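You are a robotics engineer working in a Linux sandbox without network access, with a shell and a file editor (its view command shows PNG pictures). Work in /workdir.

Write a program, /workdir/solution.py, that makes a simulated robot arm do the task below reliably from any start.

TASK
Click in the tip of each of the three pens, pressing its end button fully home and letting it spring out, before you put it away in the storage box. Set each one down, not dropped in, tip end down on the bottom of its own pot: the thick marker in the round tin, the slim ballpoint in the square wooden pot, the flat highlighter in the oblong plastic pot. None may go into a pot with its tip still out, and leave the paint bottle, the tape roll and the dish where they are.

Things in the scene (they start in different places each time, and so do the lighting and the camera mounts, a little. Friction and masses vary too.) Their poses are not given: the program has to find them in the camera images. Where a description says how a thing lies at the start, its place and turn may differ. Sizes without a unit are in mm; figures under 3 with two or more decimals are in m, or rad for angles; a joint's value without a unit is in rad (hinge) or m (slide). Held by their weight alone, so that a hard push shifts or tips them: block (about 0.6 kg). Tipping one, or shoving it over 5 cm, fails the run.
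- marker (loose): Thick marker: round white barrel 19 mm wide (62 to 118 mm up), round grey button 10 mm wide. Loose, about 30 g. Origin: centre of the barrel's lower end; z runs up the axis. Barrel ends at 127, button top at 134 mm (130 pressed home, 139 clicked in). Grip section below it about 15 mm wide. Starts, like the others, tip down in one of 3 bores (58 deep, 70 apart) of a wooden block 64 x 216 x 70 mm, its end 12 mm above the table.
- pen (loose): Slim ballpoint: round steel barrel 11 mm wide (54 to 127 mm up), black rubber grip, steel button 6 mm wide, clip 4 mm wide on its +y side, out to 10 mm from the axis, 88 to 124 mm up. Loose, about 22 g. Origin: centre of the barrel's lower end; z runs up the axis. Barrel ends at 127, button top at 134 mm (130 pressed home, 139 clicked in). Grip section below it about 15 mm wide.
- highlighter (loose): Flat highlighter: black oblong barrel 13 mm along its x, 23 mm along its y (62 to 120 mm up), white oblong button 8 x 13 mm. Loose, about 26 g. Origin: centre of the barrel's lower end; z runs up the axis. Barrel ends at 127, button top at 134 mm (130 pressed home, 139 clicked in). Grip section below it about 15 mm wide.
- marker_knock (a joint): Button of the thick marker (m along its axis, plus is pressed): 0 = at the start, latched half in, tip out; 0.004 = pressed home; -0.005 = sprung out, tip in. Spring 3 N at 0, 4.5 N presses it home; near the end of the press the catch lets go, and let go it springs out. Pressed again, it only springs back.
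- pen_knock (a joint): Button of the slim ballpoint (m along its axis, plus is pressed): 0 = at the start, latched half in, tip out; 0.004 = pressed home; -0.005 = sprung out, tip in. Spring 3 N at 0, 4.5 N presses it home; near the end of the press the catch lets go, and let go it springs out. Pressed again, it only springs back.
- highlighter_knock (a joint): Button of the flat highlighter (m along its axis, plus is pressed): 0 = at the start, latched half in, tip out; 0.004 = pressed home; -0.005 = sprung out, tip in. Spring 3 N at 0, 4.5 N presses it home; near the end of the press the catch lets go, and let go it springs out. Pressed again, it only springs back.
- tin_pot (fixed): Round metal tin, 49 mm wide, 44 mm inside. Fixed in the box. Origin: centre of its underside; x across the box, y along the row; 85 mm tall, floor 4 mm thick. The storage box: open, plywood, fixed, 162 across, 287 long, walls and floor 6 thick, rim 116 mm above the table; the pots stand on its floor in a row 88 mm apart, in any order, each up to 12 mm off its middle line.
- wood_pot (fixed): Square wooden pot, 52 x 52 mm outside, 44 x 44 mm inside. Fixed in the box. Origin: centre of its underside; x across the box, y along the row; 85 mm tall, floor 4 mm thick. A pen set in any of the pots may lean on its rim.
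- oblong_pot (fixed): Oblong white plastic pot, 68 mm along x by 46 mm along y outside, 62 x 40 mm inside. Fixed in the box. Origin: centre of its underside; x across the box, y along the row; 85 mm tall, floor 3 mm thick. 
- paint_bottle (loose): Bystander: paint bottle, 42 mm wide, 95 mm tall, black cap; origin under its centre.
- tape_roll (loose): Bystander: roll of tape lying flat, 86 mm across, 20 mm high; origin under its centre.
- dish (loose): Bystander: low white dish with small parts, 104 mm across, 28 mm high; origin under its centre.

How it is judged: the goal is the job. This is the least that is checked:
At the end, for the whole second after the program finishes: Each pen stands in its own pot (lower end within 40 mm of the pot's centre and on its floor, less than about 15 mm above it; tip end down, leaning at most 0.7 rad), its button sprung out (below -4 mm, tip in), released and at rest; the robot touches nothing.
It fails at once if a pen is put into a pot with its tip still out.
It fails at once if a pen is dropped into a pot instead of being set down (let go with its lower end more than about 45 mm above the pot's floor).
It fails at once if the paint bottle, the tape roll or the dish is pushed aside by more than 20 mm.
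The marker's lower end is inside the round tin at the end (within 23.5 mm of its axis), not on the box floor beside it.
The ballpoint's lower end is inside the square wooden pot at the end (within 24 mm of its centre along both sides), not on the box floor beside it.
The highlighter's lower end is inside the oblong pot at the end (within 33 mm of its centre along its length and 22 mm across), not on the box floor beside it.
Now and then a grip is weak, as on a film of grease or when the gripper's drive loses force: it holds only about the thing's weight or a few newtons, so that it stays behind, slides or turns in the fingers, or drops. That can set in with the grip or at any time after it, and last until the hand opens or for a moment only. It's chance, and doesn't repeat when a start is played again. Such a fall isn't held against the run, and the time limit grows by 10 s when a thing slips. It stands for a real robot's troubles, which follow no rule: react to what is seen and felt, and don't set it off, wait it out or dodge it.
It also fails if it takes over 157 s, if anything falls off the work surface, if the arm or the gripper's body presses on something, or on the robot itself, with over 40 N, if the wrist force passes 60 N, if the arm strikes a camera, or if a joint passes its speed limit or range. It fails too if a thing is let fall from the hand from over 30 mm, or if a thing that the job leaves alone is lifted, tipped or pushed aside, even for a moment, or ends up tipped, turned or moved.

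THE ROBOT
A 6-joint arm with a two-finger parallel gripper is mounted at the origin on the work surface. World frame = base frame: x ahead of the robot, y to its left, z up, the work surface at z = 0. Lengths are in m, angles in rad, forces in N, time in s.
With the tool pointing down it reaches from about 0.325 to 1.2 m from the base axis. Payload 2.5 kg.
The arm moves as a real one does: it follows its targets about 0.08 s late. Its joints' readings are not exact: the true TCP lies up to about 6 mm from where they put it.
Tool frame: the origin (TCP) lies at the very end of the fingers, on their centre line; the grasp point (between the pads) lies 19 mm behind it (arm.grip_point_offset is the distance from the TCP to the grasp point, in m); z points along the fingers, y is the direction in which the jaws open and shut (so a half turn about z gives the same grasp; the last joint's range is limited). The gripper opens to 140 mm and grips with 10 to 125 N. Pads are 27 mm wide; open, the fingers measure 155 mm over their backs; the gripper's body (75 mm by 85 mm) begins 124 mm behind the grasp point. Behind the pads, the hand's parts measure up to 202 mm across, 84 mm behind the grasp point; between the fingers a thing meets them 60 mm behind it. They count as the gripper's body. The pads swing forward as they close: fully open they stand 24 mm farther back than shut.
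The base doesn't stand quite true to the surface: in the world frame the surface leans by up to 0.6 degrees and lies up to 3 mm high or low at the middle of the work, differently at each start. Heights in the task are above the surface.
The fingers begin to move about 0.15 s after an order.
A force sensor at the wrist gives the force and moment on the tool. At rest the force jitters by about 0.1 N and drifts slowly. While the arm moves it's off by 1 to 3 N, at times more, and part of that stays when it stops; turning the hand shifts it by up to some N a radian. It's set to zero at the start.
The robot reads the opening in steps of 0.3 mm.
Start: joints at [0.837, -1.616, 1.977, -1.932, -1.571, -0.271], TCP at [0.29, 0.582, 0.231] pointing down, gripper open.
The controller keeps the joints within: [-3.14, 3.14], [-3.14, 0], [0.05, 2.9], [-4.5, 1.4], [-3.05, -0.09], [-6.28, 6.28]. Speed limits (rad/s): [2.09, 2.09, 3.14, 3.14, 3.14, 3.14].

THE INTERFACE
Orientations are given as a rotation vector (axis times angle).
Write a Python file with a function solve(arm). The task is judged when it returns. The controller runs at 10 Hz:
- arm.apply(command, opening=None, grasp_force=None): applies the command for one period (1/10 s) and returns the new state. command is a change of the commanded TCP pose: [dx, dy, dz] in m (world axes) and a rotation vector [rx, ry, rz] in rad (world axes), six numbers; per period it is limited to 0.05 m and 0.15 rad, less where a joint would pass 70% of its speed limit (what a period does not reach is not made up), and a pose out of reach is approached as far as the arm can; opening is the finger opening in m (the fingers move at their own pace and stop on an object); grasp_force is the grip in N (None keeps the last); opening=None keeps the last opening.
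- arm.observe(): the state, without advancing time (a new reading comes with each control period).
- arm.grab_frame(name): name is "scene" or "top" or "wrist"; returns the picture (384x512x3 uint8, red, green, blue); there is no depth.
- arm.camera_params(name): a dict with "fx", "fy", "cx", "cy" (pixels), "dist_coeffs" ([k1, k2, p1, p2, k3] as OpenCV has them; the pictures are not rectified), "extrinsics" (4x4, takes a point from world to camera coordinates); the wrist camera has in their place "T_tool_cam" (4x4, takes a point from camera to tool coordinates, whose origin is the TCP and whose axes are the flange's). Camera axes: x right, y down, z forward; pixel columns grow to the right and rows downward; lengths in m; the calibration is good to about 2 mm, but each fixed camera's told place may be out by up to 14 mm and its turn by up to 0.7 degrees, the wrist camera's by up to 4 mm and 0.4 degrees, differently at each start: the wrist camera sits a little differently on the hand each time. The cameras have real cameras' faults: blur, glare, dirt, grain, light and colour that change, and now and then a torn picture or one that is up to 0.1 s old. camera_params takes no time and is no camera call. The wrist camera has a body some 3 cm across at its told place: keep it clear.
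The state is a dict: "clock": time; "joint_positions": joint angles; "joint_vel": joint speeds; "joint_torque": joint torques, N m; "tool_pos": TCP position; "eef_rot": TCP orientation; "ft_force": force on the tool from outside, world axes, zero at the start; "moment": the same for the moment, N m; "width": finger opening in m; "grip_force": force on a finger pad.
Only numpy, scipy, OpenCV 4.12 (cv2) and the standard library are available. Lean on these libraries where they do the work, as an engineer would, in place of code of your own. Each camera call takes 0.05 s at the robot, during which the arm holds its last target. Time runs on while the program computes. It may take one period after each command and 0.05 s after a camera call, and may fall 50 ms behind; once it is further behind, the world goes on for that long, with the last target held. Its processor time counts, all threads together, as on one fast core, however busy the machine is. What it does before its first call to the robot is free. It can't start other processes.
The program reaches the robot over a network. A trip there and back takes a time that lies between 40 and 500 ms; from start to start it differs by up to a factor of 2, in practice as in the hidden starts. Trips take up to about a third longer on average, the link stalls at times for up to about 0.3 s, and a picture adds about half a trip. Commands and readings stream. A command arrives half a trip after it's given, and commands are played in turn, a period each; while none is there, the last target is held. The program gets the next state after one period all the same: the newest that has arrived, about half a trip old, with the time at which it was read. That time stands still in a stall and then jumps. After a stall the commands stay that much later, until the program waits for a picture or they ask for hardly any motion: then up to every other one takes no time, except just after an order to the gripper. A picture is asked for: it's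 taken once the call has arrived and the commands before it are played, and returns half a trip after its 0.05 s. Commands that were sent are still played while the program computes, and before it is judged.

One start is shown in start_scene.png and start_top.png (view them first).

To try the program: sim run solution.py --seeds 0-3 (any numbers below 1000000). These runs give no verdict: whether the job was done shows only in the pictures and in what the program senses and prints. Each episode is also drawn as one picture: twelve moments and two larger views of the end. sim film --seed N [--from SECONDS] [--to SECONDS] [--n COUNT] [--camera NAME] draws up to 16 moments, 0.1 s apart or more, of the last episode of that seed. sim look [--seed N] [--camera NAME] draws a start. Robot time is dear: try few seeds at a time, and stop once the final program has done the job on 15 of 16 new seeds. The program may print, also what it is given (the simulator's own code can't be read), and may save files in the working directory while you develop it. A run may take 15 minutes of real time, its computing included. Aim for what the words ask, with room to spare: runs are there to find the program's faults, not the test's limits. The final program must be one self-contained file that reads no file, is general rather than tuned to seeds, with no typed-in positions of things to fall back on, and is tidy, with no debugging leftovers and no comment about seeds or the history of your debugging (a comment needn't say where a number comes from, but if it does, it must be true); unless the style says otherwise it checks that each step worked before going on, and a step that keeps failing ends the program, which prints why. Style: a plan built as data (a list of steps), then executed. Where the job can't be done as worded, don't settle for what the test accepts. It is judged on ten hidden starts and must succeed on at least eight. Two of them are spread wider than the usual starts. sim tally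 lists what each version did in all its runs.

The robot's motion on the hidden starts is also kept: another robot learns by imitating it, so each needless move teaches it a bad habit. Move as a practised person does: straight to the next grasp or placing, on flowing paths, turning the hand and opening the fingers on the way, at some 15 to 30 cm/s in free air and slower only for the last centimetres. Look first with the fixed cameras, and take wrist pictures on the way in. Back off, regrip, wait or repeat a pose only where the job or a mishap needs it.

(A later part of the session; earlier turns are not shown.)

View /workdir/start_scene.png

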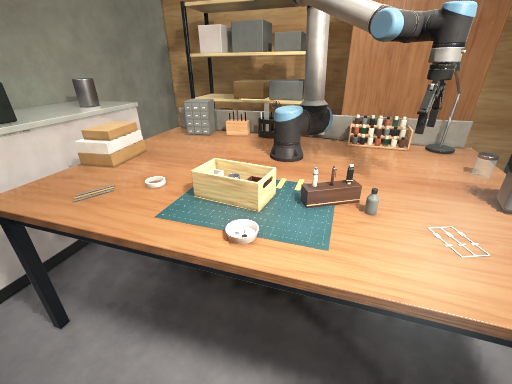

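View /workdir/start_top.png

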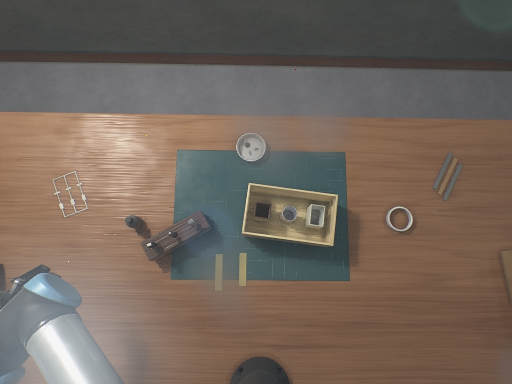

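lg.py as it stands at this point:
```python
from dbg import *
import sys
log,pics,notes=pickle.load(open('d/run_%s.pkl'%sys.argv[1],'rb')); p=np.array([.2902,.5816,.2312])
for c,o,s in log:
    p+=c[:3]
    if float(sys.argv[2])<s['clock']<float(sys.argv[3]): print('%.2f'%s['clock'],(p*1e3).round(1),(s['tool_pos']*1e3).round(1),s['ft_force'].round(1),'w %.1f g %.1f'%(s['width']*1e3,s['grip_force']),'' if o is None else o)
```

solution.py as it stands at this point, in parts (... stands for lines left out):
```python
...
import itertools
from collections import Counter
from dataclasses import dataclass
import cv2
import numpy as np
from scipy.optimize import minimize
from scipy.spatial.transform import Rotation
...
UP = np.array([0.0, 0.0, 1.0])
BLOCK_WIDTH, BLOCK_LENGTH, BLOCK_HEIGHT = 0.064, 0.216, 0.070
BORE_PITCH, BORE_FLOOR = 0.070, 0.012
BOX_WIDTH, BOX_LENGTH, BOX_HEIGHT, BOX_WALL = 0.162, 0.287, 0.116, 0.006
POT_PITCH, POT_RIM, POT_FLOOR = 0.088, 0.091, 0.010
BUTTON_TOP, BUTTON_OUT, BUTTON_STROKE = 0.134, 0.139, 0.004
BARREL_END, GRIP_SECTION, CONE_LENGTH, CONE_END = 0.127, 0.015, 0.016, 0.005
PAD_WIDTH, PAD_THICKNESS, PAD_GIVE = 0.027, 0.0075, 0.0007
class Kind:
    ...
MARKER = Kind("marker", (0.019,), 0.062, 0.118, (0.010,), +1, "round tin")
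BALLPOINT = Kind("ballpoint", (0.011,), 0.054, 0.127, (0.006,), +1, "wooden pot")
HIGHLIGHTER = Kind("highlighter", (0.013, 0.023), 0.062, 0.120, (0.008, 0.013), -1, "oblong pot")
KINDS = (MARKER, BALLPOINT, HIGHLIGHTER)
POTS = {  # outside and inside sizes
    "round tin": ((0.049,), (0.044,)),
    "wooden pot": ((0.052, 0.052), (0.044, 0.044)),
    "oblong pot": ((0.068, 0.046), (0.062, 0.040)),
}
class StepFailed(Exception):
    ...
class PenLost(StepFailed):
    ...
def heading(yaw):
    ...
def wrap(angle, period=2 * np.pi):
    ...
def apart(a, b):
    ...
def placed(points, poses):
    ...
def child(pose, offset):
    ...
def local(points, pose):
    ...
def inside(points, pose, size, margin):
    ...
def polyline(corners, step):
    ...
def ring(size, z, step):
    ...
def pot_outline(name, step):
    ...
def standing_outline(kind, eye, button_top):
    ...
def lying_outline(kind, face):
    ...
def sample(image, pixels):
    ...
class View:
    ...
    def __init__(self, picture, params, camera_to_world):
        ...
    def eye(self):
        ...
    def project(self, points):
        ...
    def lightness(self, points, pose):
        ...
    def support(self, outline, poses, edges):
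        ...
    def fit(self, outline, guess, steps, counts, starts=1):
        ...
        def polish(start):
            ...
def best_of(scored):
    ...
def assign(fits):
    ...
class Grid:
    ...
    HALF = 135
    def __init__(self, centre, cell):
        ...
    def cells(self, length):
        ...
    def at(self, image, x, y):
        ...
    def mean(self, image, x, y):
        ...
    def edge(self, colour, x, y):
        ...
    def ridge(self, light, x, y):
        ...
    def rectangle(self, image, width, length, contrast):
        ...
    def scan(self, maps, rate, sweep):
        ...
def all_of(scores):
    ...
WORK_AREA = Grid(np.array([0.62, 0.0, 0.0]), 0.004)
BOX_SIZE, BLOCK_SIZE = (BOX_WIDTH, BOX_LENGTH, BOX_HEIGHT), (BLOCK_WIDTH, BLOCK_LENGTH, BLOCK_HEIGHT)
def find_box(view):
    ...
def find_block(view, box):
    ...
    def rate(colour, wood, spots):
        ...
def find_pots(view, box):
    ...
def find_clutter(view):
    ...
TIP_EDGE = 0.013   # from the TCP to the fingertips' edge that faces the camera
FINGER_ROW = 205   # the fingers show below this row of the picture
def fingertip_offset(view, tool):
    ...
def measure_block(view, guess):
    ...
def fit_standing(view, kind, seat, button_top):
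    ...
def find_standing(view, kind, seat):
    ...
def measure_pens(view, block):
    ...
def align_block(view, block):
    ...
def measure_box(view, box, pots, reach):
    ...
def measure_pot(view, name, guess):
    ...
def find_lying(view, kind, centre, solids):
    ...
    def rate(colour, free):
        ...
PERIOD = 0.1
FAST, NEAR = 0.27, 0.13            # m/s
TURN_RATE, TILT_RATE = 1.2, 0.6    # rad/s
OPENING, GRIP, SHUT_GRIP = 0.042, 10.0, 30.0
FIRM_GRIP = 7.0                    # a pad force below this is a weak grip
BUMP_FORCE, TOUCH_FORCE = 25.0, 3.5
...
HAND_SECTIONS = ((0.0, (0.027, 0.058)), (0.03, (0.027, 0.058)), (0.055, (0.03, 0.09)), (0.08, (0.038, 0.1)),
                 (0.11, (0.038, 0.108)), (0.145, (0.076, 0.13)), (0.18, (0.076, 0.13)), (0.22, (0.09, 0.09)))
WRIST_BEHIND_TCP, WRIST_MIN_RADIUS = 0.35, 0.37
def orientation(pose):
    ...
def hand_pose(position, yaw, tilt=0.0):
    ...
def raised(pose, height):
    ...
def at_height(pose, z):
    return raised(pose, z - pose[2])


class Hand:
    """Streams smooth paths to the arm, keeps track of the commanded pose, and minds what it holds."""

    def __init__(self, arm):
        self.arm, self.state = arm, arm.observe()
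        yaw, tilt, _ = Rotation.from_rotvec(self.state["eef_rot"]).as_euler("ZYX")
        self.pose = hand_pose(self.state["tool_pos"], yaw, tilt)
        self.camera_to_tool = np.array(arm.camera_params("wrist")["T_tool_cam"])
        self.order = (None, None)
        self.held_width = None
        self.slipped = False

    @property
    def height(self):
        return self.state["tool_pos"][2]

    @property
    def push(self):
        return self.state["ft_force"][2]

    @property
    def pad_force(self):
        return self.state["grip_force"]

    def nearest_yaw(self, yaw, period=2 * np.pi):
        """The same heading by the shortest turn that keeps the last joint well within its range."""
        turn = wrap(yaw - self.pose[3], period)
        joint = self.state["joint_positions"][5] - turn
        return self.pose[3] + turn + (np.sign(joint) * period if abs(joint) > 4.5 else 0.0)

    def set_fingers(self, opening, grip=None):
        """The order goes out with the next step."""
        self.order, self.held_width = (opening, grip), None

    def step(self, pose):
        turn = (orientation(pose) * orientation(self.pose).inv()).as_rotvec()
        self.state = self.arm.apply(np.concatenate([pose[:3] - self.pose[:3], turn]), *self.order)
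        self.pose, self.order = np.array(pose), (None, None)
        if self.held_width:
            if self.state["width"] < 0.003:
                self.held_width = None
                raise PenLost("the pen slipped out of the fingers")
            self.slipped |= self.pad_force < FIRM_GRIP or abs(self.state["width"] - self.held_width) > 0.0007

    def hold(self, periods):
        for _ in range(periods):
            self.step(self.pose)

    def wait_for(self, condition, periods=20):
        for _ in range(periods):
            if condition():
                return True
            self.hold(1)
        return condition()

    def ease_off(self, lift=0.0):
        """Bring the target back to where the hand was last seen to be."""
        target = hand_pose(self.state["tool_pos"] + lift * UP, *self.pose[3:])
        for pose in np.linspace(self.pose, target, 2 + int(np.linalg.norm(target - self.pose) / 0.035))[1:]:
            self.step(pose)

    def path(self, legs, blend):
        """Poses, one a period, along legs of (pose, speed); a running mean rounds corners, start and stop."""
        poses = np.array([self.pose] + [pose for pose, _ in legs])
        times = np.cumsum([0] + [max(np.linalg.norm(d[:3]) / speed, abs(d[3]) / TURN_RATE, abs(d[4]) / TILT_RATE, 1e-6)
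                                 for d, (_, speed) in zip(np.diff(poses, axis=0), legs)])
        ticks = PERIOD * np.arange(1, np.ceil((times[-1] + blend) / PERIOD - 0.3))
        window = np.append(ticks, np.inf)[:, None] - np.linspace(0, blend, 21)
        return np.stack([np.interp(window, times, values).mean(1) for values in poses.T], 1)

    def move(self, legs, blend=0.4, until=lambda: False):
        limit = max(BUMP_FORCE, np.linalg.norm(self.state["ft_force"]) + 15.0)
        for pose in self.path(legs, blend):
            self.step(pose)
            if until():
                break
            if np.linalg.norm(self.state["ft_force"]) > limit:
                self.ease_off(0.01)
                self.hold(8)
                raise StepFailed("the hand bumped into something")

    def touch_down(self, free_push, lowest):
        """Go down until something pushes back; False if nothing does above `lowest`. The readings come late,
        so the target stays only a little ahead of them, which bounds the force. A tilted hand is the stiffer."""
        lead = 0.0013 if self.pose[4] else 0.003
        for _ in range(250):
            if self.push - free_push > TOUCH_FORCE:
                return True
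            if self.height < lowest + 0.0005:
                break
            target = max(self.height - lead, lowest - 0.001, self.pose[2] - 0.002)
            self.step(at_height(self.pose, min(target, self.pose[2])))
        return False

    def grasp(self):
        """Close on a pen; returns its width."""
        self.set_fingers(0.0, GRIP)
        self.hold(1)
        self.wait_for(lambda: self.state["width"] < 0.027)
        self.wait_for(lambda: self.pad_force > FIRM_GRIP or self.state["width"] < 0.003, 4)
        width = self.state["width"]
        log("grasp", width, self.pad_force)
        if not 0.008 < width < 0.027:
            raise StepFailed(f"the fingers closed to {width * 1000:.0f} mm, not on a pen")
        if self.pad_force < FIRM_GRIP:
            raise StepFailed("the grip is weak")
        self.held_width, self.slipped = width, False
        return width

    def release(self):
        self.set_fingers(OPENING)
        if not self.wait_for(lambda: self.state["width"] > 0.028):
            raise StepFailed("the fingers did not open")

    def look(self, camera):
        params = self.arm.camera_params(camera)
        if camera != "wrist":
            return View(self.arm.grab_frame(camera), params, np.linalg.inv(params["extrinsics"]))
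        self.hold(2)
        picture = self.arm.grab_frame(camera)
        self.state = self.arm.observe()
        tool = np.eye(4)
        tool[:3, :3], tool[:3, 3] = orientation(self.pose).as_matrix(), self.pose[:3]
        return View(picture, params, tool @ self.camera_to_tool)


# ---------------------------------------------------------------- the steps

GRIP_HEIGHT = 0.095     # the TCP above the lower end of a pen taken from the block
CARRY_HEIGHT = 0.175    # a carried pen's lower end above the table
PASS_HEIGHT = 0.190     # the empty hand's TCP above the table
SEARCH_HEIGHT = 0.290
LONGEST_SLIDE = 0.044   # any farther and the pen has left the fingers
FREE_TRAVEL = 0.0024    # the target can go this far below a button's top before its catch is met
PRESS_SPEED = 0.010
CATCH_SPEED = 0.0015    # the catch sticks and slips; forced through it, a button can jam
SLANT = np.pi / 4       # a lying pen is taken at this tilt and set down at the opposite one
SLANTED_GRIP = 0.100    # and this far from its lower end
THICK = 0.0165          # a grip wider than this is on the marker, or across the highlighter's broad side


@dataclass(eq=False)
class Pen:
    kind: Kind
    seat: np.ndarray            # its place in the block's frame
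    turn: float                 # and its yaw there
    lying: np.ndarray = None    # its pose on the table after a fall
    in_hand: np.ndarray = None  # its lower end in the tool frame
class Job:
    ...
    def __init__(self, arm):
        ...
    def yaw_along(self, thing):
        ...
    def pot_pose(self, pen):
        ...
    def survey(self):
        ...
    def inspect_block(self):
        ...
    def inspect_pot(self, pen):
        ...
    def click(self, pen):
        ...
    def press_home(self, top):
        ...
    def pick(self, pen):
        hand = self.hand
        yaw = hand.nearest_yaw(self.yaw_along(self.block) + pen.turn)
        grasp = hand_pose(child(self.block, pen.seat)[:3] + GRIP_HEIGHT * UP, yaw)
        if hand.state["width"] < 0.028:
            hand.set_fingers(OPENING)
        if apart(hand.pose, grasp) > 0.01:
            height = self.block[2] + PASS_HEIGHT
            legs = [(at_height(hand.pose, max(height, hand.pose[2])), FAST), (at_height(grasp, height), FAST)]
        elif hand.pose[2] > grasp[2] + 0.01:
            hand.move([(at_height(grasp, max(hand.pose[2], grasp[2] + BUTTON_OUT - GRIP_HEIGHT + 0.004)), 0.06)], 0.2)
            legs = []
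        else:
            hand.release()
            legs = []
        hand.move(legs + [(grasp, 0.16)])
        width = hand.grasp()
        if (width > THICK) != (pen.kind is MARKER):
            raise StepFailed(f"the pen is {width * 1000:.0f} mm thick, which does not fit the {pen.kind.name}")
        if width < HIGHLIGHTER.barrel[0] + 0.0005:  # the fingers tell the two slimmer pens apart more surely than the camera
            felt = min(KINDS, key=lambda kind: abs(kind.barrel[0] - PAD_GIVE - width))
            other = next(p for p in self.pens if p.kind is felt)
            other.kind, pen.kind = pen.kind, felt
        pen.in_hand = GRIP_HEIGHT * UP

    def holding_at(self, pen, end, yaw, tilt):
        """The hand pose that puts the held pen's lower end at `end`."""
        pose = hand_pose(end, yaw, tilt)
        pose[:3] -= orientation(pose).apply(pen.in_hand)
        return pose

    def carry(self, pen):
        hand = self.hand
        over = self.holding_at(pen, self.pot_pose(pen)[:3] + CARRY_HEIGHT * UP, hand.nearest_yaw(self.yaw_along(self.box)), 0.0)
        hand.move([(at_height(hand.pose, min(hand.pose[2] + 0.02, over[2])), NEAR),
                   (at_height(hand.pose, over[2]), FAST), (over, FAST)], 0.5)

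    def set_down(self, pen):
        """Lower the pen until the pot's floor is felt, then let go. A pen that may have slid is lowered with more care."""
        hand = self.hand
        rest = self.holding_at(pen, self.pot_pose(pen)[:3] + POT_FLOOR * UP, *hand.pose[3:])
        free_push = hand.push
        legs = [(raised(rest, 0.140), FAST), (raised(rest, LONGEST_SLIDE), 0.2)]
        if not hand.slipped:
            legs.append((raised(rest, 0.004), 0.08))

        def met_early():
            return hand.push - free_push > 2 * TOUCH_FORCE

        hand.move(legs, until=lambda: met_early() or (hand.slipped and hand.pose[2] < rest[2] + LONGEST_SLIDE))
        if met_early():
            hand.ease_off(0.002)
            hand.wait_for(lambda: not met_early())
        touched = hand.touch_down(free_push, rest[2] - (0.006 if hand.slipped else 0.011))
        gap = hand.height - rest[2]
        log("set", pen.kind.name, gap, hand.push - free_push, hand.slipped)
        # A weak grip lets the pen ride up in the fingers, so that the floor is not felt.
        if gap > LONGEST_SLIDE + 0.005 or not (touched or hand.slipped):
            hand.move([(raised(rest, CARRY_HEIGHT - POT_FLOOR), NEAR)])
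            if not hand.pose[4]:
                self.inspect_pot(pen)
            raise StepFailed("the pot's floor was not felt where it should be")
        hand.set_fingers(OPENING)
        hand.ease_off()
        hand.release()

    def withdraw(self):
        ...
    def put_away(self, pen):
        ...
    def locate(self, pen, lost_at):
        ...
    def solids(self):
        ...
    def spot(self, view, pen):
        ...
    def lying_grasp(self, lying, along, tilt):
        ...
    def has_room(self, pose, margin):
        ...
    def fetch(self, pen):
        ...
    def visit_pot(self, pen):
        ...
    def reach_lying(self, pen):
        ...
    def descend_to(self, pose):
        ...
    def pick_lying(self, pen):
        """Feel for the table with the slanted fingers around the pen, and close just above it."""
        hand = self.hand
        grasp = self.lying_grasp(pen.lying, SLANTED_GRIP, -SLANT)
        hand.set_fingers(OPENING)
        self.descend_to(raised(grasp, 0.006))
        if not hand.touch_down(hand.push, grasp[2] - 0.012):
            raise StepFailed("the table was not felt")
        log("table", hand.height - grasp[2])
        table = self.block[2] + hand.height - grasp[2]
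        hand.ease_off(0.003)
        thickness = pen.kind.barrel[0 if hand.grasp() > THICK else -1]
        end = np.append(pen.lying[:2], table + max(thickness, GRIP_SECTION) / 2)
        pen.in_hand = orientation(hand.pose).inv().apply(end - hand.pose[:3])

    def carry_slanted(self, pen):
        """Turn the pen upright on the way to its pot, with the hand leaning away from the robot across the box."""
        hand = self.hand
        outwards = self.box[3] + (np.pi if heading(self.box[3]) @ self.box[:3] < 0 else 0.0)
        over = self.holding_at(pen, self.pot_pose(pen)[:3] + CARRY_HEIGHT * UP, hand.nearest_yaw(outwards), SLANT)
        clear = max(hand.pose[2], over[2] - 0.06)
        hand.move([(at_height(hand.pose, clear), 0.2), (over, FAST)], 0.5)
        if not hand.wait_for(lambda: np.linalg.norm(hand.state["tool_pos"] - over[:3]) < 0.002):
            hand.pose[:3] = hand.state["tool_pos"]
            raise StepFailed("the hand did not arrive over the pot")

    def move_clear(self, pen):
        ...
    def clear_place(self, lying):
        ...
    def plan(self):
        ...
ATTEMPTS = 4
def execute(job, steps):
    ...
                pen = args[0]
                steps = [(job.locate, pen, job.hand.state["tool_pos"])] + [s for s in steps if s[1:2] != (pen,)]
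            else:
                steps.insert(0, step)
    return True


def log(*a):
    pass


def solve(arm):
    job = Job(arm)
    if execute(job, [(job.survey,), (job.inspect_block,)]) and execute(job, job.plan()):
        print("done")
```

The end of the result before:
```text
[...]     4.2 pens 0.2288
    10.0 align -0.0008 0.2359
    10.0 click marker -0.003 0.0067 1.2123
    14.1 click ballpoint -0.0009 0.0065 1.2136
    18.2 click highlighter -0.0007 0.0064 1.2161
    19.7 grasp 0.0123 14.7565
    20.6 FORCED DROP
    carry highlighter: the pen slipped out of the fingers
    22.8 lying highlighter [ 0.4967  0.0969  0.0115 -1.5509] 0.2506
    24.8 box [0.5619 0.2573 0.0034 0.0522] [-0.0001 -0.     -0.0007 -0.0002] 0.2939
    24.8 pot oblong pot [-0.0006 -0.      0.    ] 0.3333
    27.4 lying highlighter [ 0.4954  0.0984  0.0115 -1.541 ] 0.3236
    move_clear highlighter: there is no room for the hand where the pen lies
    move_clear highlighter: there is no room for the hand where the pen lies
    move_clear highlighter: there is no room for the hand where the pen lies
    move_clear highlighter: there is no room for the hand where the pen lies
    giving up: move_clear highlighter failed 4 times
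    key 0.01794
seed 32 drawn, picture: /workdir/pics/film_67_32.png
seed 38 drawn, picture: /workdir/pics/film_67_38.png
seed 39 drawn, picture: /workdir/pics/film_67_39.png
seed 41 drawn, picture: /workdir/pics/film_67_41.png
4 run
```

```bash
cd /workdir && python3 - <<'E'
import pickle,numpy as np,cv2
rows=[]
for k in ['0.05279','-0.00433','-0.00244']:
    log,pics,notes=pickle.load(open(f'd/run_{k}.pkl','rb'))
    A,B,S=pics[-3:]
    print(A[3]['clock'],B[3]['clock'],A[3]['tool_pos'],B[3]['tool_pos'])
    d=np.clip(cv2.absdiff(A[1],B[1]).astype(int)*3,0,255).astype(np.uint8)
    rows.append(np.hstack([A[1],B[1],d]))
cv2.imwrite('o.png',np.vstack(rows)[...,::-1])
E
```

View /workdir/o.png

```text
62.475 63.4917 [ 0.67016004 -0.18408904  0.21632728] [ 0.67015739 -0.18407848  0.21632707]
73.8917 74.9333 [0.48152735 0.18538976 0.211549  ] [0.48151873 0.18539085 0.21153618]
61.325 62.375 [ 0.52014425 -0.04778353  0.21190386] [ 0.5201289  -0.04777315  0.2118842 ]
```

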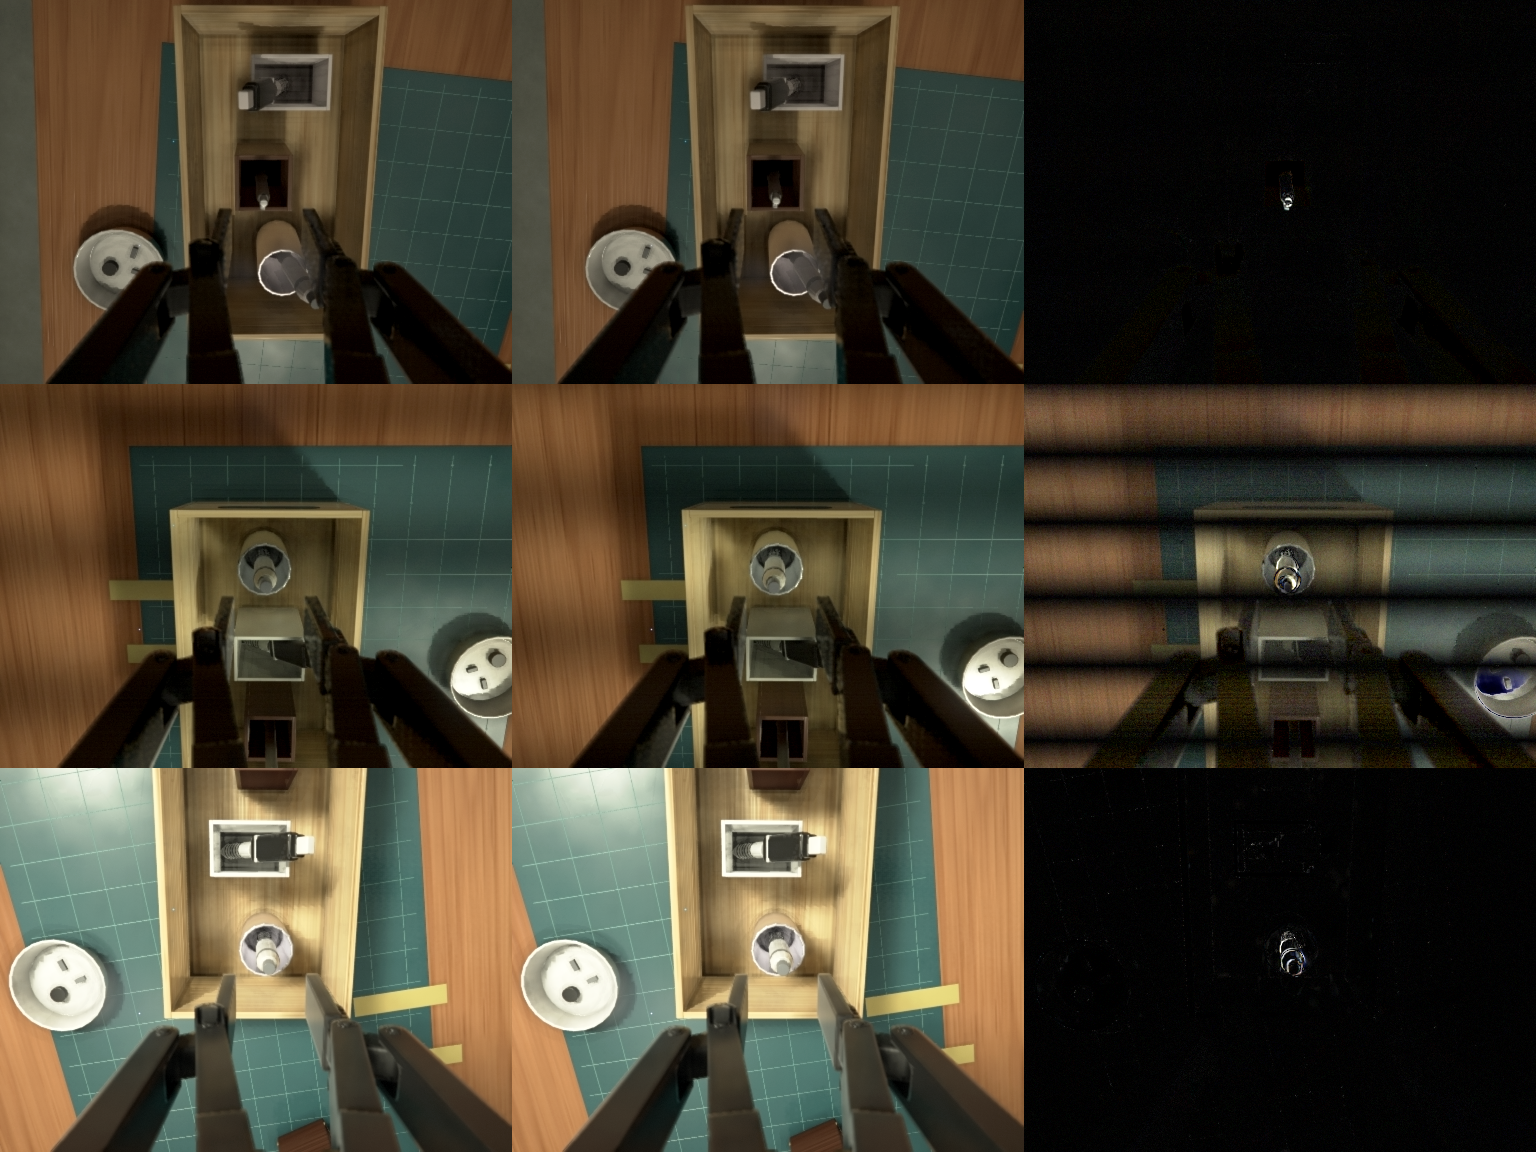

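```bash
cd /workdir && cp solution.py v_upright.py && python3 - <<'E'
s=open('solution.py').read()
s=s.replace("lead = 0.0013 if self.pose[4] else 0.003","lead = 0.0013 if self.slanted else 0.003").replace("A tilted hand is the stiffer","A slanted hand is the stiffer")
s=s.replace('''    def nearest_yaw(''','''    @property
    def slanted(self):
        return abs(self.pose[4]) > 0.5

    def nearest_yaw(''')
s=s.replace("            if not hand.pose[4]:\n","            if not hand.slanted:\n")
s=s.replace("SLANT = np.pi / 4  ","LEAN = 0.10             # let go upright, a pen rocks on its end; leaning, it comes to rest on the rim\nLEAN_OFFSET = 0.005     # its lower end goes this far the other way\nSLANT = np.pi / 4  ")
s=s.replace('''    def holding_at(self, pen, end, yaw, tilt):
        """The hand pose that puts the held pen's lower end at `end`."""
        pose = hand_pose(end, yaw, tilt)
''','''    def over_pot(self, pen, height, yaw, tilt):
        """The hand pose that puts the held pen's lower end over its spot in the pot, `height` above the table."""
        pose = hand_pose(self.pot_pose(pen)[:3] - LEAN_OFFSET * heading(yaw) + height * UP, yaw, tilt)
''')
s=s.replace("self.holding_at(pen, self.pot_pose(pen)[:3] + CARRY_HEIGHT * UP, hand.nearest_yaw(self.yaw_along(self.box)), 0.0)","self.over_pot(pen, CARRY_HEIGHT, hand.nearest_yaw(self.yaw_along(self.box)), LEAN)")
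s=s.replace("self.holding_at(pen, self.pot_pose(pen)[:3] + POT_FLOOR * UP, *hand.pose[3:])","self.over_pot(pen, POT_FLOOR, *hand.pose[3:])")
s=s.replace("self.holding_at(pen, self.pot_pose(pen)[:3] + CARRY_HEIGHT * UP, hand.nearest_yaw(outwards), SLANT)","self.over_pot(pen, CARRY_HEIGHT, hand.nearest_yaw(outwards), SLANT + LEAN)")
open('solution.py','w').write(s)
E
cat > mon.py <<'E'
_sd=Job.set_down
def set_down(self,pen):
    _sd(self,pen); t0=self.hand.state['clock']; _w(self); a=self.hand.arm
    def f(I):
        g=np.log(I.astype(np.float32).mean(2)+12); g-=g.mean(1,keepdims=True); return cv2.GaussianBlur(g,(0,0),1.5)[100:260,200:330]
    F=[];T=[]
    for i in range(9):
        F.append(f(a.grab_frame('wrist'))); T.append(a.observe()['clock']-t0); self.hand.hold(1)
    log('settle',pen.kind.name,' '.join('%.1f:%.2f'%(t,np.abs(x-y).max()) for t,x,y in zip(T,F,F[1:])))
Job.set_down=set_down
E
cat solution.py rec.py mon.py > dev.py; sim run dev.py --seeds 42,43,44 2>&1 | cut -c1-190 | grep -v -E " (survey|tip|block|pens|align) "
```

```text
seed 42: ran (66.12 s, 0.72 s of it while the program computed)
  peaks (forces smoothed over 0.04 s; joint_speed as a share of its limit): {'wrist_N': 20.95, 'joint_speed': 0.4}
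  printed:
    10.6 click marker -0.001 0.0067 1.2114
    14.8 click ballpoint 0.0002 0.0067 1.207
    18.9 click highlighter 0.0005 0.0067 1.1963
    20.5 grasp 0.0123 14.6883
    23.8 box [0.5768 0.2558 0.007  0.1546] [-0.003   0.0042  0.0024 -0.0025] 0.1518
    23.8 pot oblong pot [-0.0003  0.      0.    ] 0.2019
    26.6 set highlighter -0.0027 4.8124 False
    32.5 settle highlighter 1.7:0.05 2.1:0.08 2.7:0.06 3.1:0.05 3.5:0.04 4.0:0.05 4.4:0.05 4.9:0.05
    35.9 grasp 0.0101 13.579
    39.1 box [0.5777 0.2561 0.0079 0.156 ] [0.001  0.0003 0.0009 0.0014] 0.1634
    39.2 pot wooden pot [-0.0005  0.0001  0.    ] 0.1563
    42.1 set ballpoint -0.0035 8.2028 False
    47.7 settle ballpoint 1.6:0.05 2.1:0.03 2.5:0.04 2.9:0.06 3.3:0.04 3.7:0.05 4.2:0.05 4.6:0.05
    51.0 grasp 0.018 12.6211
    54.2 box [0.5788 0.256  0.007  0.1557] [ 0.0011 -0.0001 -0.0009 -0.0002] 0.1417
    54.3 pot round tin [-0.0024 -0.0002  0.    ] 0.21
    56.7 set marker 0.0 7.0833 False
    62.2 settle marker 1.6:0.03 2.0:0.02 2.4:0.04 2.8:0.02 3.2:0.03 3.7:0.03 4.1:0.04 4.5:0.03
    64.7 END motion 0.0192
    done
    key -0.02213
seed 43: ran (62.92 s, 0.66 s of it while the program computed)
  peaks (forces smoothed over 0.04 s; joint_speed as a share of its limit): {'wrist_N': 25.34, 'joint_speed': 0.39}
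  printed:
    10.4 click highlighter -0.0007 0.0067 1.2098
    15.0 click ballpoint -0.0007 0.0064 1.2203
    19.5 click marker -0.0004 0.0064 1.2144
    21.1 grasp 0.018 12.4338
    24.2 box [ 0.5571  0.1885  0.0056 -0.1584] [ 0.0018  0.0067  0.0005 -0.0536] 0.1373
    24.2 pot round tin [-0.0013  0.0007  0.    ] 0.2372
    26.5 set marker -0.0017 7.9668 False
    31.3 settle marker 1.6:0.04 1.9:0.02 2.2:0.04 2.5:0.05 2.9:0.04 3.2:0.03 3.6:0.04 3.9:0.06
    34.3 grasp 0.0101 13.5713
    37.8 box [ 0.5557  0.1893  0.0048 -0.1613] [-0.0015  0.0007 -0.0008 -0.003 ] 0.1539
    37.9 pot wooden pot [-0.0048  0.0004  0.    ] 0.1751
    40.3 set ballpoint -0.0014 6.7963 False
    45.1 settle ballpoint 1.7:0.05 2.0:0.05 2.4:0.08 2.7:0.08 3.0:0.05 3.4:0.06 3.7:0.05 4.0:0.09
    48.9 grasp 0.0123 14.9939
    52.0 box [ 0.5587  0.1882  0.0052 -0.1584] [ 0.003  -0.0011  0.0004  0.003 ] 0.2018
    52.0 pot oblong pot [0.0003 0.0003 0.    ] 0.2521
    54.5 set highlighter -0.0033 13.7247 False
    59.3 settle highlighter 1.5:0.04 1.9:0.05 2.3:0.04 2.6:0.05 2.9:0.03 3.3:0.05 3.6:0.05 3.9:0.05
    61.6 END motion 0.0396
    done
    key 0.00274
seed 44: ran (65.42 s, 0.72 s of it while the program computed)
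  peaks (forces smoothed over 0.04 s; joint_speed as a share of its limit): {'wrist_N': 22.37, 'joint_speed': 0.39}
  printed:
    10.9 click highlighter -0.0016 0.0067 1.2108
    15.5 click ballpoint -0.0011 0.0061 1.2398
    20.0 click marker -0.0009 0.0065 1.2099
    21.5 grasp 0.018 12.7356
    24.7 box [ 0.526   0.1597  0.0013 -0.112 ] [ 0.0039  0.006  -0.0015 -0.0073] 0.2428
    24.7 pot round tin [0.0005 0.0004 0.    ] 0.239
    27.2 set marker -0.0022 5.5083 False
    32.2 settle marker 1.6:0.05 2.0:0.04 2.3:0.04 2.7:0.08 3.0:0.06 3.4:0.05 3.8:0.05 4.2:0.04
    35.2 grasp 0.0101 13.6189
    38.2 box [ 0.5268  0.159   0.0014 -0.1121] [ 0.0007 -0.0008  0.0001 -0.0001] 0.2265
    38.3 pot wooden pot [ 0.     -0.0002  0.    ] 0.2478
    41.2 set ballpoint -0.0044 8.0424 True
    46.4 settle ballpoint 1.6:0.05 2.0:0.07 2.3:0.06 2.7:0.06 3.1:0.07 3.5:0.05 3.9:0.06 4.3:0.11
    49.4 grasp 0.0123 14.7208
    53.3 box [ 0.5247  0.1607  0.0009 -0.115 ] [-0.0021  0.0017 -0.0006 -0.0029] 0.2511
    53.3 pot oblong pot [ 0.0003 -0.0005  0.    ] 0.3175
    56.4 set highlighter -0.005 5.4495 False
    61.6 settle highlighter 1.6:0.05 2.0:0.05 2.4:0.05 2.8:0.05 3.1:0.04 3.5:0.05 3.9:0.05 4.2:0.04
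    64.0 END motion 0.041
    done
    key 0.01329
seed 42 drawn, picture: /workdir/pics/film_70_42.png
seed 43 drawn, picture: /workdir/pics/film_70_43.png
seed 44 drawn, picture: /workdir/pics/film_70_44.png
3 run
```

```bash
cd /workdir && python3 - <<'E'
import pickle,numpy as np,cv2
rows=[]
for k in ['-0.02213','0.00274','0.01329']:
    log,pics,notes=pickle.load(open(f'd/run_{k}.pkl','rb'))
    idx=[n[1] for n in notes if n[2][0]=='settle']; ip=[n[1] for n in notes if n[2][0]=='pot']
    rows.append(np.hstack([pics[i][1][:,80:432] for i in [ip[0]]+idx]))
cv2.imwrite('o.png',np.vstack(rows)[...,::-1])
E
python3 lg.py 0.01329 35 42 | cut -c1-170
```

View /workdir/o.png

```text
35.12 [ 591.8 -252.7  109.8] [ 591.8 -252.6  109.7] [-0.  -0.2  0. ] w 23.8 g 0.0 
35.22 [ 591.8 -252.7  109.8] [ 591.9 -252.7  109.8] [-0.2 -0.2  0.6] w 10.1 g 13.6 
35.33 [ 591.8 -252.7  111.3] [ 591.9 -252.7  109.8] [-0.3 -0.2  0.6] w 10.1 g 13.6 
35.42 [ 591.8 -252.7  115.8] [ 591.9 -252.7  109.8] [-0.3 -0.3  0.4] w 10.1 g 13.6 
35.51 [ 591.8 -252.7  125.2] [ 591.8 -252.6  110.5] [-0.2 -0.4 -0.3] w 10.1 g 13.5 
35.61 [ 591.8 -252.7  139.7] [ 591.7 -252.5  113.4] [-0.4 -0.4 -1.3] w 10.1 g 13.5 
35.73 [ 591.8 -252.7  159.4] [ 591.7 -252.5  121.8] [-0.3 -0.4 -1.7] w 10.1 g 13.5 
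35.82 [ 591.8 -252.7  183.3] [ 591.7 -252.5  133.3] [-0.7 -0.6 -0.5] w 10.1 g 13.5 
35.92 [ 591.8 -252.4  209.4] [ 591.7 -252.5  150.8] [-0.2 -0.3 -0.8] w 10.1 g 13.5 
36.01 [ 590.7 -248.1  232. ] [ 591.8 -252.6  170.9] [ 0.2 -0.2 -0.1] w 10.1 g 13.5 
36.12 [ 588.3 -238.8  249.4] [ 591.8 -252.4  200.4] [-0.5 -0.9 -0.4] w 10.1 g 13.5 
36.21 [ 584.6 -224.6  261.7] [ 591.4 -250.4  220.6] [ 0.5 -0.9 -0.2] w 10.1 g 13.5 
36.32 [ 579.6 -205.3  268.8] [ 589.5 -242.9  242.3] [-0.1 -0.3 -0.2] w 10.1 g 13.5 
36.42 [ 573.4 -181.1  270.8] [ 586.4 -230.7  256.8] [ 0.  -0.8 -0.3] w 10.1 g 13.5 
36.52 [ 566.7 -155.   270.8] [ 582.  -213.6  266.1] [-0.1 -0.3  0.1] w 10.1 g 13.5 
36.62 [ 559.9 -128.8  270.8] [ 575.8 -189.4  270.4] [ 0.7 -0.9 -0.8] w 10.1 g 13.5 
36.71 [ 553.2 -102.7  270.8] [ 570.3 -168.2  271. ] [ 0.1 -1.4 -0.3] w 10.1 g 13.5 
36.81 [546.5 -76.5 270.8] [ 563.5 -141.9  270.9] [-0.3  0.6 -0.5] w 10.1 g 13.5 
36.92 [539.7 -50.4 270.8] [ 555.6 -111.4  270.9] [ 0.  -1.1 -0.2] w 10.1 g 13.5 
37.02 [533.  -24.2 270.8] [548.9 -85.2 270.9] [ 0.3 -0.6 -0.3] w 10.1 g 13.5 
37.10 [526.3   1.9 270.8] [543.9 -65.6 270.9] [-0.1 -0.1  0.2] w 10.1 g 13.5 
37.21 [519.9  26.8 270.8] [536.6 -37.3 270.9] [ 0.1 -1.  -0.5] w 10.1 g 13.5 
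37.33 [514.7  46.8 270.8] [528.7  -6.8 270.9] [ 0.1 -0.4  0. ] w 10.1 g 13.5 
37.42 [510.8  61.9 270.8] [522.1  18.4 270.9] [-0.5  0.5 -0.2] w 10.1 g 13.5 
37.52 [508.2  72.  270.8] [516.5  40.1 270.9] [0.1 1.3 0.2] w 10.1 g 13.5 
37.62 [506.9  77.1 270.8] [512.1  56.9 270.9] [ 0.3  0.6 -0.3] w 10.1 g 13.5 
37.72 [506.7  77.8 270.8] [509.3  67.9 270.8] [-0.1 -0.2 -0.4] w 10.1 g 13.5 
37.81 [506.7  77.8 270.8] [507.5  74.6 270.8] [-0.1 -0.6 -0.3] w 10.1 g 13.5 
37.91 [506.7  77.8 270.8] [506.8  77.6 270.9] [-0.2 -0.3 -0.4] w 10.1 g 13.5 
38.37 [506.8  77.7 267. ] [506.7  77.9 270.8] [-0.1 -0.6 -0.4] w 10.1 g 13.5 
38.38 [507.   77.5 257.9] [506.7  77.9 270.8] [-0.  -0.5 -0.3] w 10.1 g 13.5 
38.57 [507.1  77.2 244. ] [506.8  77.7 267.5] [-0.3  0.  -1.4] w 10.1 g 13.5 
38.67 [507.3  77.  225.3] [507.1  77.6 264.6] [ 0.3 -0.   1.4] w 10.1 g 13.5 
38.76 [507.4  76.9 204.4] [507.3  77.4 255.5] [ 0.2 -0.3  0.3] w 10.1 g 13.5 
38.83 [507.4  76.9 184.6] [507.4  77.3 246.4] [-0.2 -1.2  1. ] w 10.1 g 13.5 
38.97 [507.4  76.9 167.1] [507.6  77.  220.2] [-0.3 -0.5  0.1] w 10.1 g 13.5 
39.07 [507.4  76.9 152.5] [507.5  76.9 199.6] [-0.3 -0.6 -0.4] w 10.1 g 13.5 
39.16 [507.4  76.9 140.7] [507.4  76.9 181.8] [-0.6 -0.2 -0.4] w 10.1 g 13.5 
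39.26 [507.4  76.9 131.7] [507.3  76.9 164.8] [-0.1 -0.1 -0.7] w 10.1 g 13.5 
39.37 [507.4  76.9 123.9] [507.3  76.9 149.5] [ 0.2 -0.2 -0.8] w 10.1 g 13.5 
39.45 [507.4  76.9 117.5] [507.3  76.9 140.1] [ 0.5  0.4 -0.9] w 10.1 g 13.5 
39.57 [507.4  76.9 113.1] [507.3  76.9 129.7] [ 0.1  0.1 -0. ] w 10.1 g 13.5 
39.66 [507.4  76.9 110.6] [507.3  76.9 122.8] [-0.5  0.  -0.1] w 10.1 g 13.5 
39.76 [507.4  76.9 110. ] [507.3  76.9 116.9] [-0.6  0.1 -0.7] w 10.1 g 13.5 
39.87 [507.4  76.9 110. ] [507.3  76.9 112.5] [-0.1  0.  -0.7] w 10.1 g 13.5 
39.97 [507.4  76.9 109.4] [507.3  76.9 110.4] [ 0.2  0.2 -0.8] w 10.1 g 13.5 
40.06 [507.4  76.9 107.4] [507.3  76.9 109.9] [-0.  -0.1 -0.7] w 10.1 g 13.5 
40.16 [507.4  76.9 106.9] [507.4  76.9 109.8] [-0.1 -0.1 -0.3] w 10.1 g 13.5 
40.26 [507.4  76.9 106.8] [507.5  76.9 109.1] [-0.  -0.1  0.1] w 10.1 g 13.5 
40.37 [507.4  76.9 106. ] [507.4  76.9 107.4] [ 0.  -0.4 -0.7] w 10.1 g 13.5 
40.46 [507.4  76.9 104.3] [507.3  76.9 106.9] [-0.1 -0.2 -0.2] w 10.1 g 13.5 
40.56 [507.4  76.9 103.8] [507.4  76.9 106.6] [ 0.1 -0.1 -0.1] w 10.1 g 13.5 
40.67 [507.4  76.9 103.6] [507.4  76.9 105.6] [ 0.1 -0.4 -0.1] w 10.1 g 13.5 
40.77 [507.4  76.9 102.6] [507.4  76.9 104.3] [-0.  -0.2 -0.7] w 10.1 g 13.5 
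40.86 [507.4  76.9 101.2] [507.4  76.9 103.8] [-0.2 -0.1 -0.1] w 10.6 g 2.8 
40.93 [507.4  76.9 100.7] [507.4  76.9 103.6] [-0.2 -0.2  0.4] w 10.9 g 2.4 
41.06 [507.4  76.9 100.6] [507.5  76.9 102.4] [-0.3 -0.3  1.9] w 10.9 g 3.1 
41.17 [507.4  76.9  99.4] [507.9  76.9 101.6] [0.1 0.9 7.7] w 10.9 g 4.9 
41.26 [507.9  76.8 101.6] [508.1  76.8 101.4] [0.8 0.7 9. ] w 11.2 g 5.5 0.042
41.37 [507.9  76.8 101.6] [508.4  76.8 101.1] [-1.2  1.8 17.6] w 10.1 g 20.7 0.042
41.47 [507.9  76.8 101.6] [508.6  76.8 101.2] [-1.   1.  10.7] w 10.1 g 19.9 
41.56 [507.9  76.8 101.6] [508.3  76.8 101.8] [ 0.6 -0.   2.8] w 16.1 g 1.9 
41.67 [507.9  76.8 101.6] [507.9  76.9 101.7] [ 0.1 -0.1 -0.1] w 41.0 g 0.0 
41.77 [507.9  76.8 104.4] [507.9  76.9 101.6] [ 0.2 -0.1 -0. ] w 42.0 g 0.0 
41.87 [507.9  76.8 112. ] [507.9  76.9 101.6] [ 0.3 -0.2 -0.1] w 42.0 g 0.0 
41.97 [507.9  76.8 124.4] [507.7  76.9 102.3] [ 0.2 -0.8 -0.5] w 42.0 g 0.0
```

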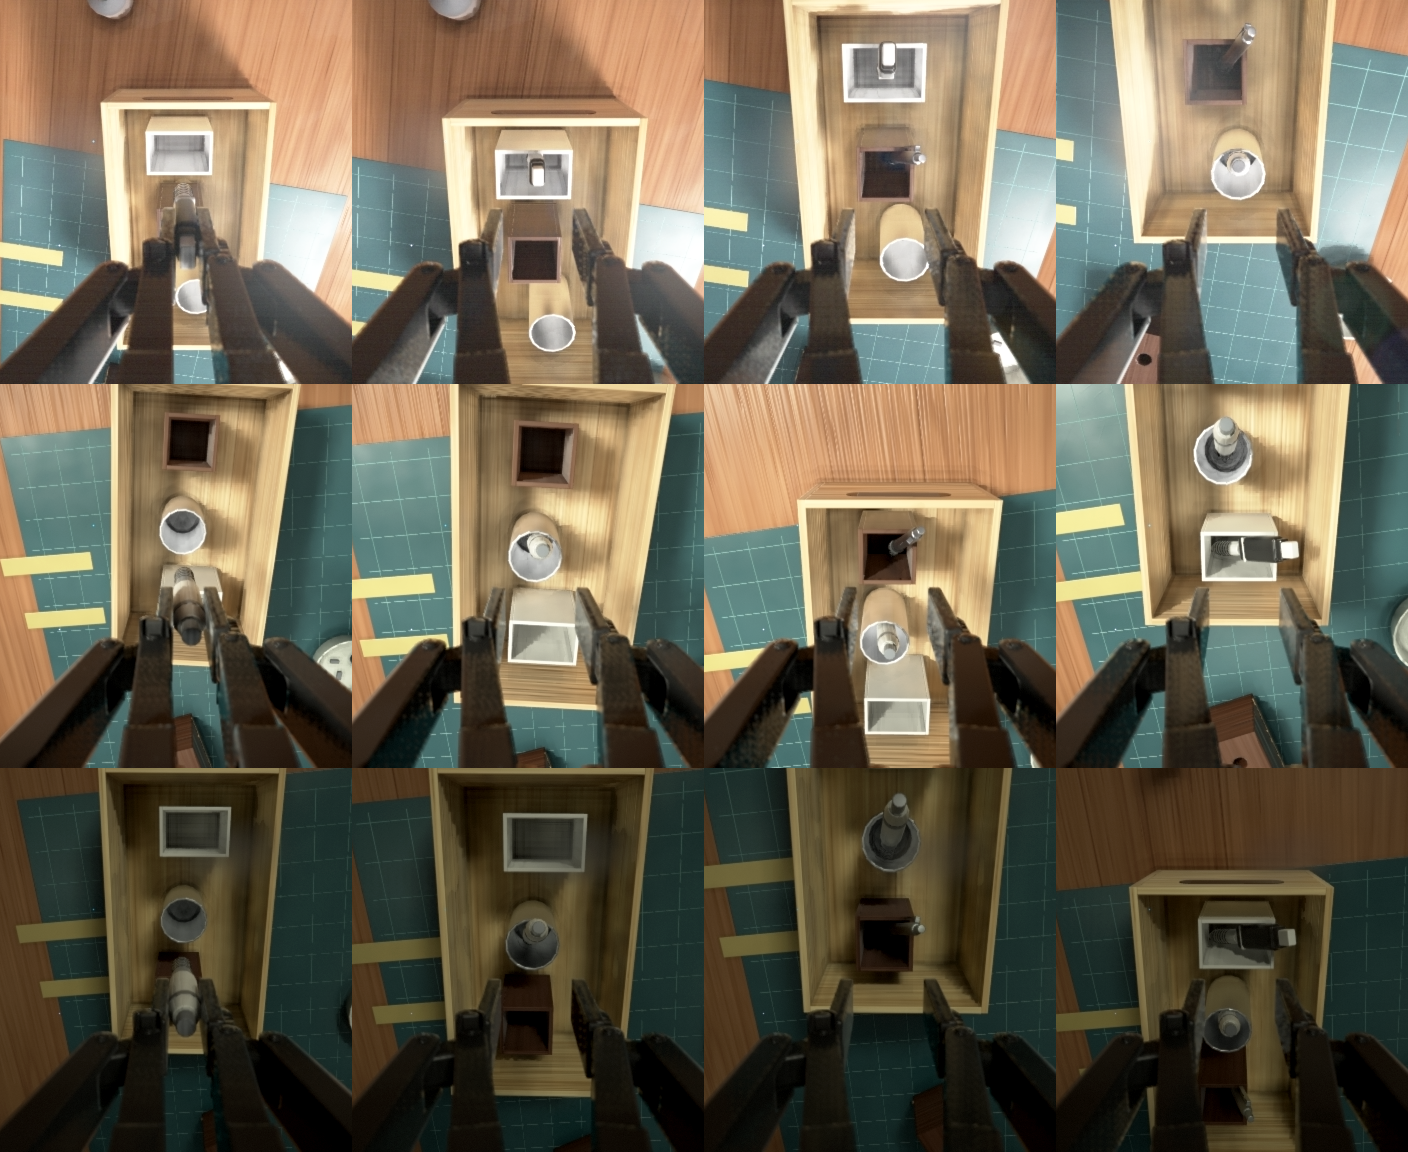

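```bash
cd /workdir && python3 - <<'E'
import re
s=open('solution.py').read()
def rep(a,b):
    global s
    assert s.count(a)==1,(a,s.count(a))
    s=s.replace(a,b)
rep("LEAN_OFFSET = 0.005     # its lower end goes this far the other way\n","AIM = 0.050             # a leaning pen crosses its pot's axis this far from its lower end\n")
rep('''over its spot in the pot, `height` above the table."""
        pose = hand_pose(self.pot_pose(pen)[:3] - LEAN_OFFSET * heading(yaw) + height * UP, yaw, tilt)''','''over its pot, `height` above the table."""
        pose = hand_pose(self.pot_pose(pen)[:3] + (height + AIM) * UP, yaw, tilt)''')
rep("pen.in_hand = GRIP_HEIGHT * UP","pen.in_hand = (GRIP_HEIGHT - AIM) * UP")
rep("# its lower end in the tool frame","# its aiming point in the tool frame")
rep('''        end = np.append(pen.lying[:2], table + max(thickness, GRIP_SECTION) / 2)
        pen.in_hand = orientation(hand.pose).inv().apply(end - hand.pose[:3])''','''        aim = np.append(child(pen.lying, (0, AIM, 0))[:2], table + max(thickness, GRIP_SECTION) / 2)
        pen.in_hand = orientation(hand.pose).inv().apply(aim - hand.pose[:3])''')
rep("SLANT + LEAN)","SLANT - LEAN)")
rep("and set down at the opposite one","and stands upright at the opposite one")
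rep("SLANTED_GRIP = 0.100    # and this far from its lower end","SLANTED_GRIP = 0.100    # it is taken this far from its lower end")
open('v_logged.py','w').write(s)
s=re.sub(r'\n *log\(.*\)(?=\n)','',s)
rep("def log(*a):\n    pass\n\n\n","")
open('solution.py','w').write(s)
E
awk 'length>120{print FILENAME": "FNR": "length": "$0}' solution.py; grep -n "log(" solution.py; python3 -m pyflakes solution.py 2>&1 | head; for n in $(grep -oE "^[A-Z_, ]+ =" solution.py | tr -d '=,' ); do c=$(grep -cw $n solution.py); [ $c -lt 2 ] && echo unused $n; done; grep -oE "def [a-z_]+" solution.py | cut -c5- | while read n; do c=$(grep -cw $n solution.py); [ $c -lt 2 ] && echo unused $n; done; python3 -c "
import pickle;print(pickle.load(open('d/run_0.01329.pkl','rb'))[1][1][2]['T_tool_cam'])"
```

```text
solution.py: 204: 122:     """Give each key its own slot; fits[key][slot] is (pose, score). Returns the poses and the lead over the runner-up."""
solution.py: 308: 122:     fits["wooden pot"] = [(pose, score - extra) for (pose, score), extra in zip(fits["wooden pot"], light - light.mean())]
solution.py: 333: 122:     outline = np.concatenate([polyline(corners[:2], 0.002), polyline(corners[1:3], 0.0006), polyline(corners[2:], 0.002)])
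solution.py: 353: 121:     """The pose of a clicked pen in its bore, or None: its outline has to show, and its button lighter than the block."""
solution.py: 376: 122:     fitted, score = view.fit(sides[(rows > 0) & (rows < FINGER_ROW)], block, (0.001, 0.001, 0, 0), (4, 4, 0, 0), starts=2)
solution.py: 429: 121:             fits.append((pose, min(view.support(half, pose, view.edges)[0] for half in (outline[left], outline[~left]))))
solution.py: 664: 129:             self.pens.append(Pen(kind, np.array([0, round(place[1] / BORE_PITCH) * BORE_PITCH, BORE_FLOOR]), pose[3] - block[3]))
solution.py: 742: 125:         if width < HIGHLIGHTER.barrel[0] + 0.0005:  # the fingers tell the two slimmer pens apart more surely than the camera
solution.py: 761: 123:         """Lower the pen until the pot's floor is felt, then let go. A pen that may have slid is lowered with more care."""
solution.py: 799: 121:         """Find a pen that left the fingers with its lower end at about `lost_at`; returns the steps that put it away."""
solution.py: 810: 137:             hand.move([(at_height(hand.pose, max(hand.pose[2], self.block[2] + PASS_HEIGHT)), FAST), (at_height(station, height), FAST)])
solution.py: 840: 123:         shell = pose[:3] + turn.apply(np.concatenate([ring(size, -behind, 0.015)[:, 0] for behind, size in HAND_SECTIONS]))
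unused solve
[[-7.45116351e-04 -9.70559230e-01 -2.40861423e-01  8.05012808e-02]
 [ 9.99999721e-01 -7.09782153e-04 -2.33455910e-04 -7.18467790e-03]
 [ 5.56236487e-05 -2.40861530e-01  9.70559488e-01 -2.24084586e-01]
 [ 0.00000000e+00  0.00000000e+00  0.00000000e+00  1.00000000e+00]]
```

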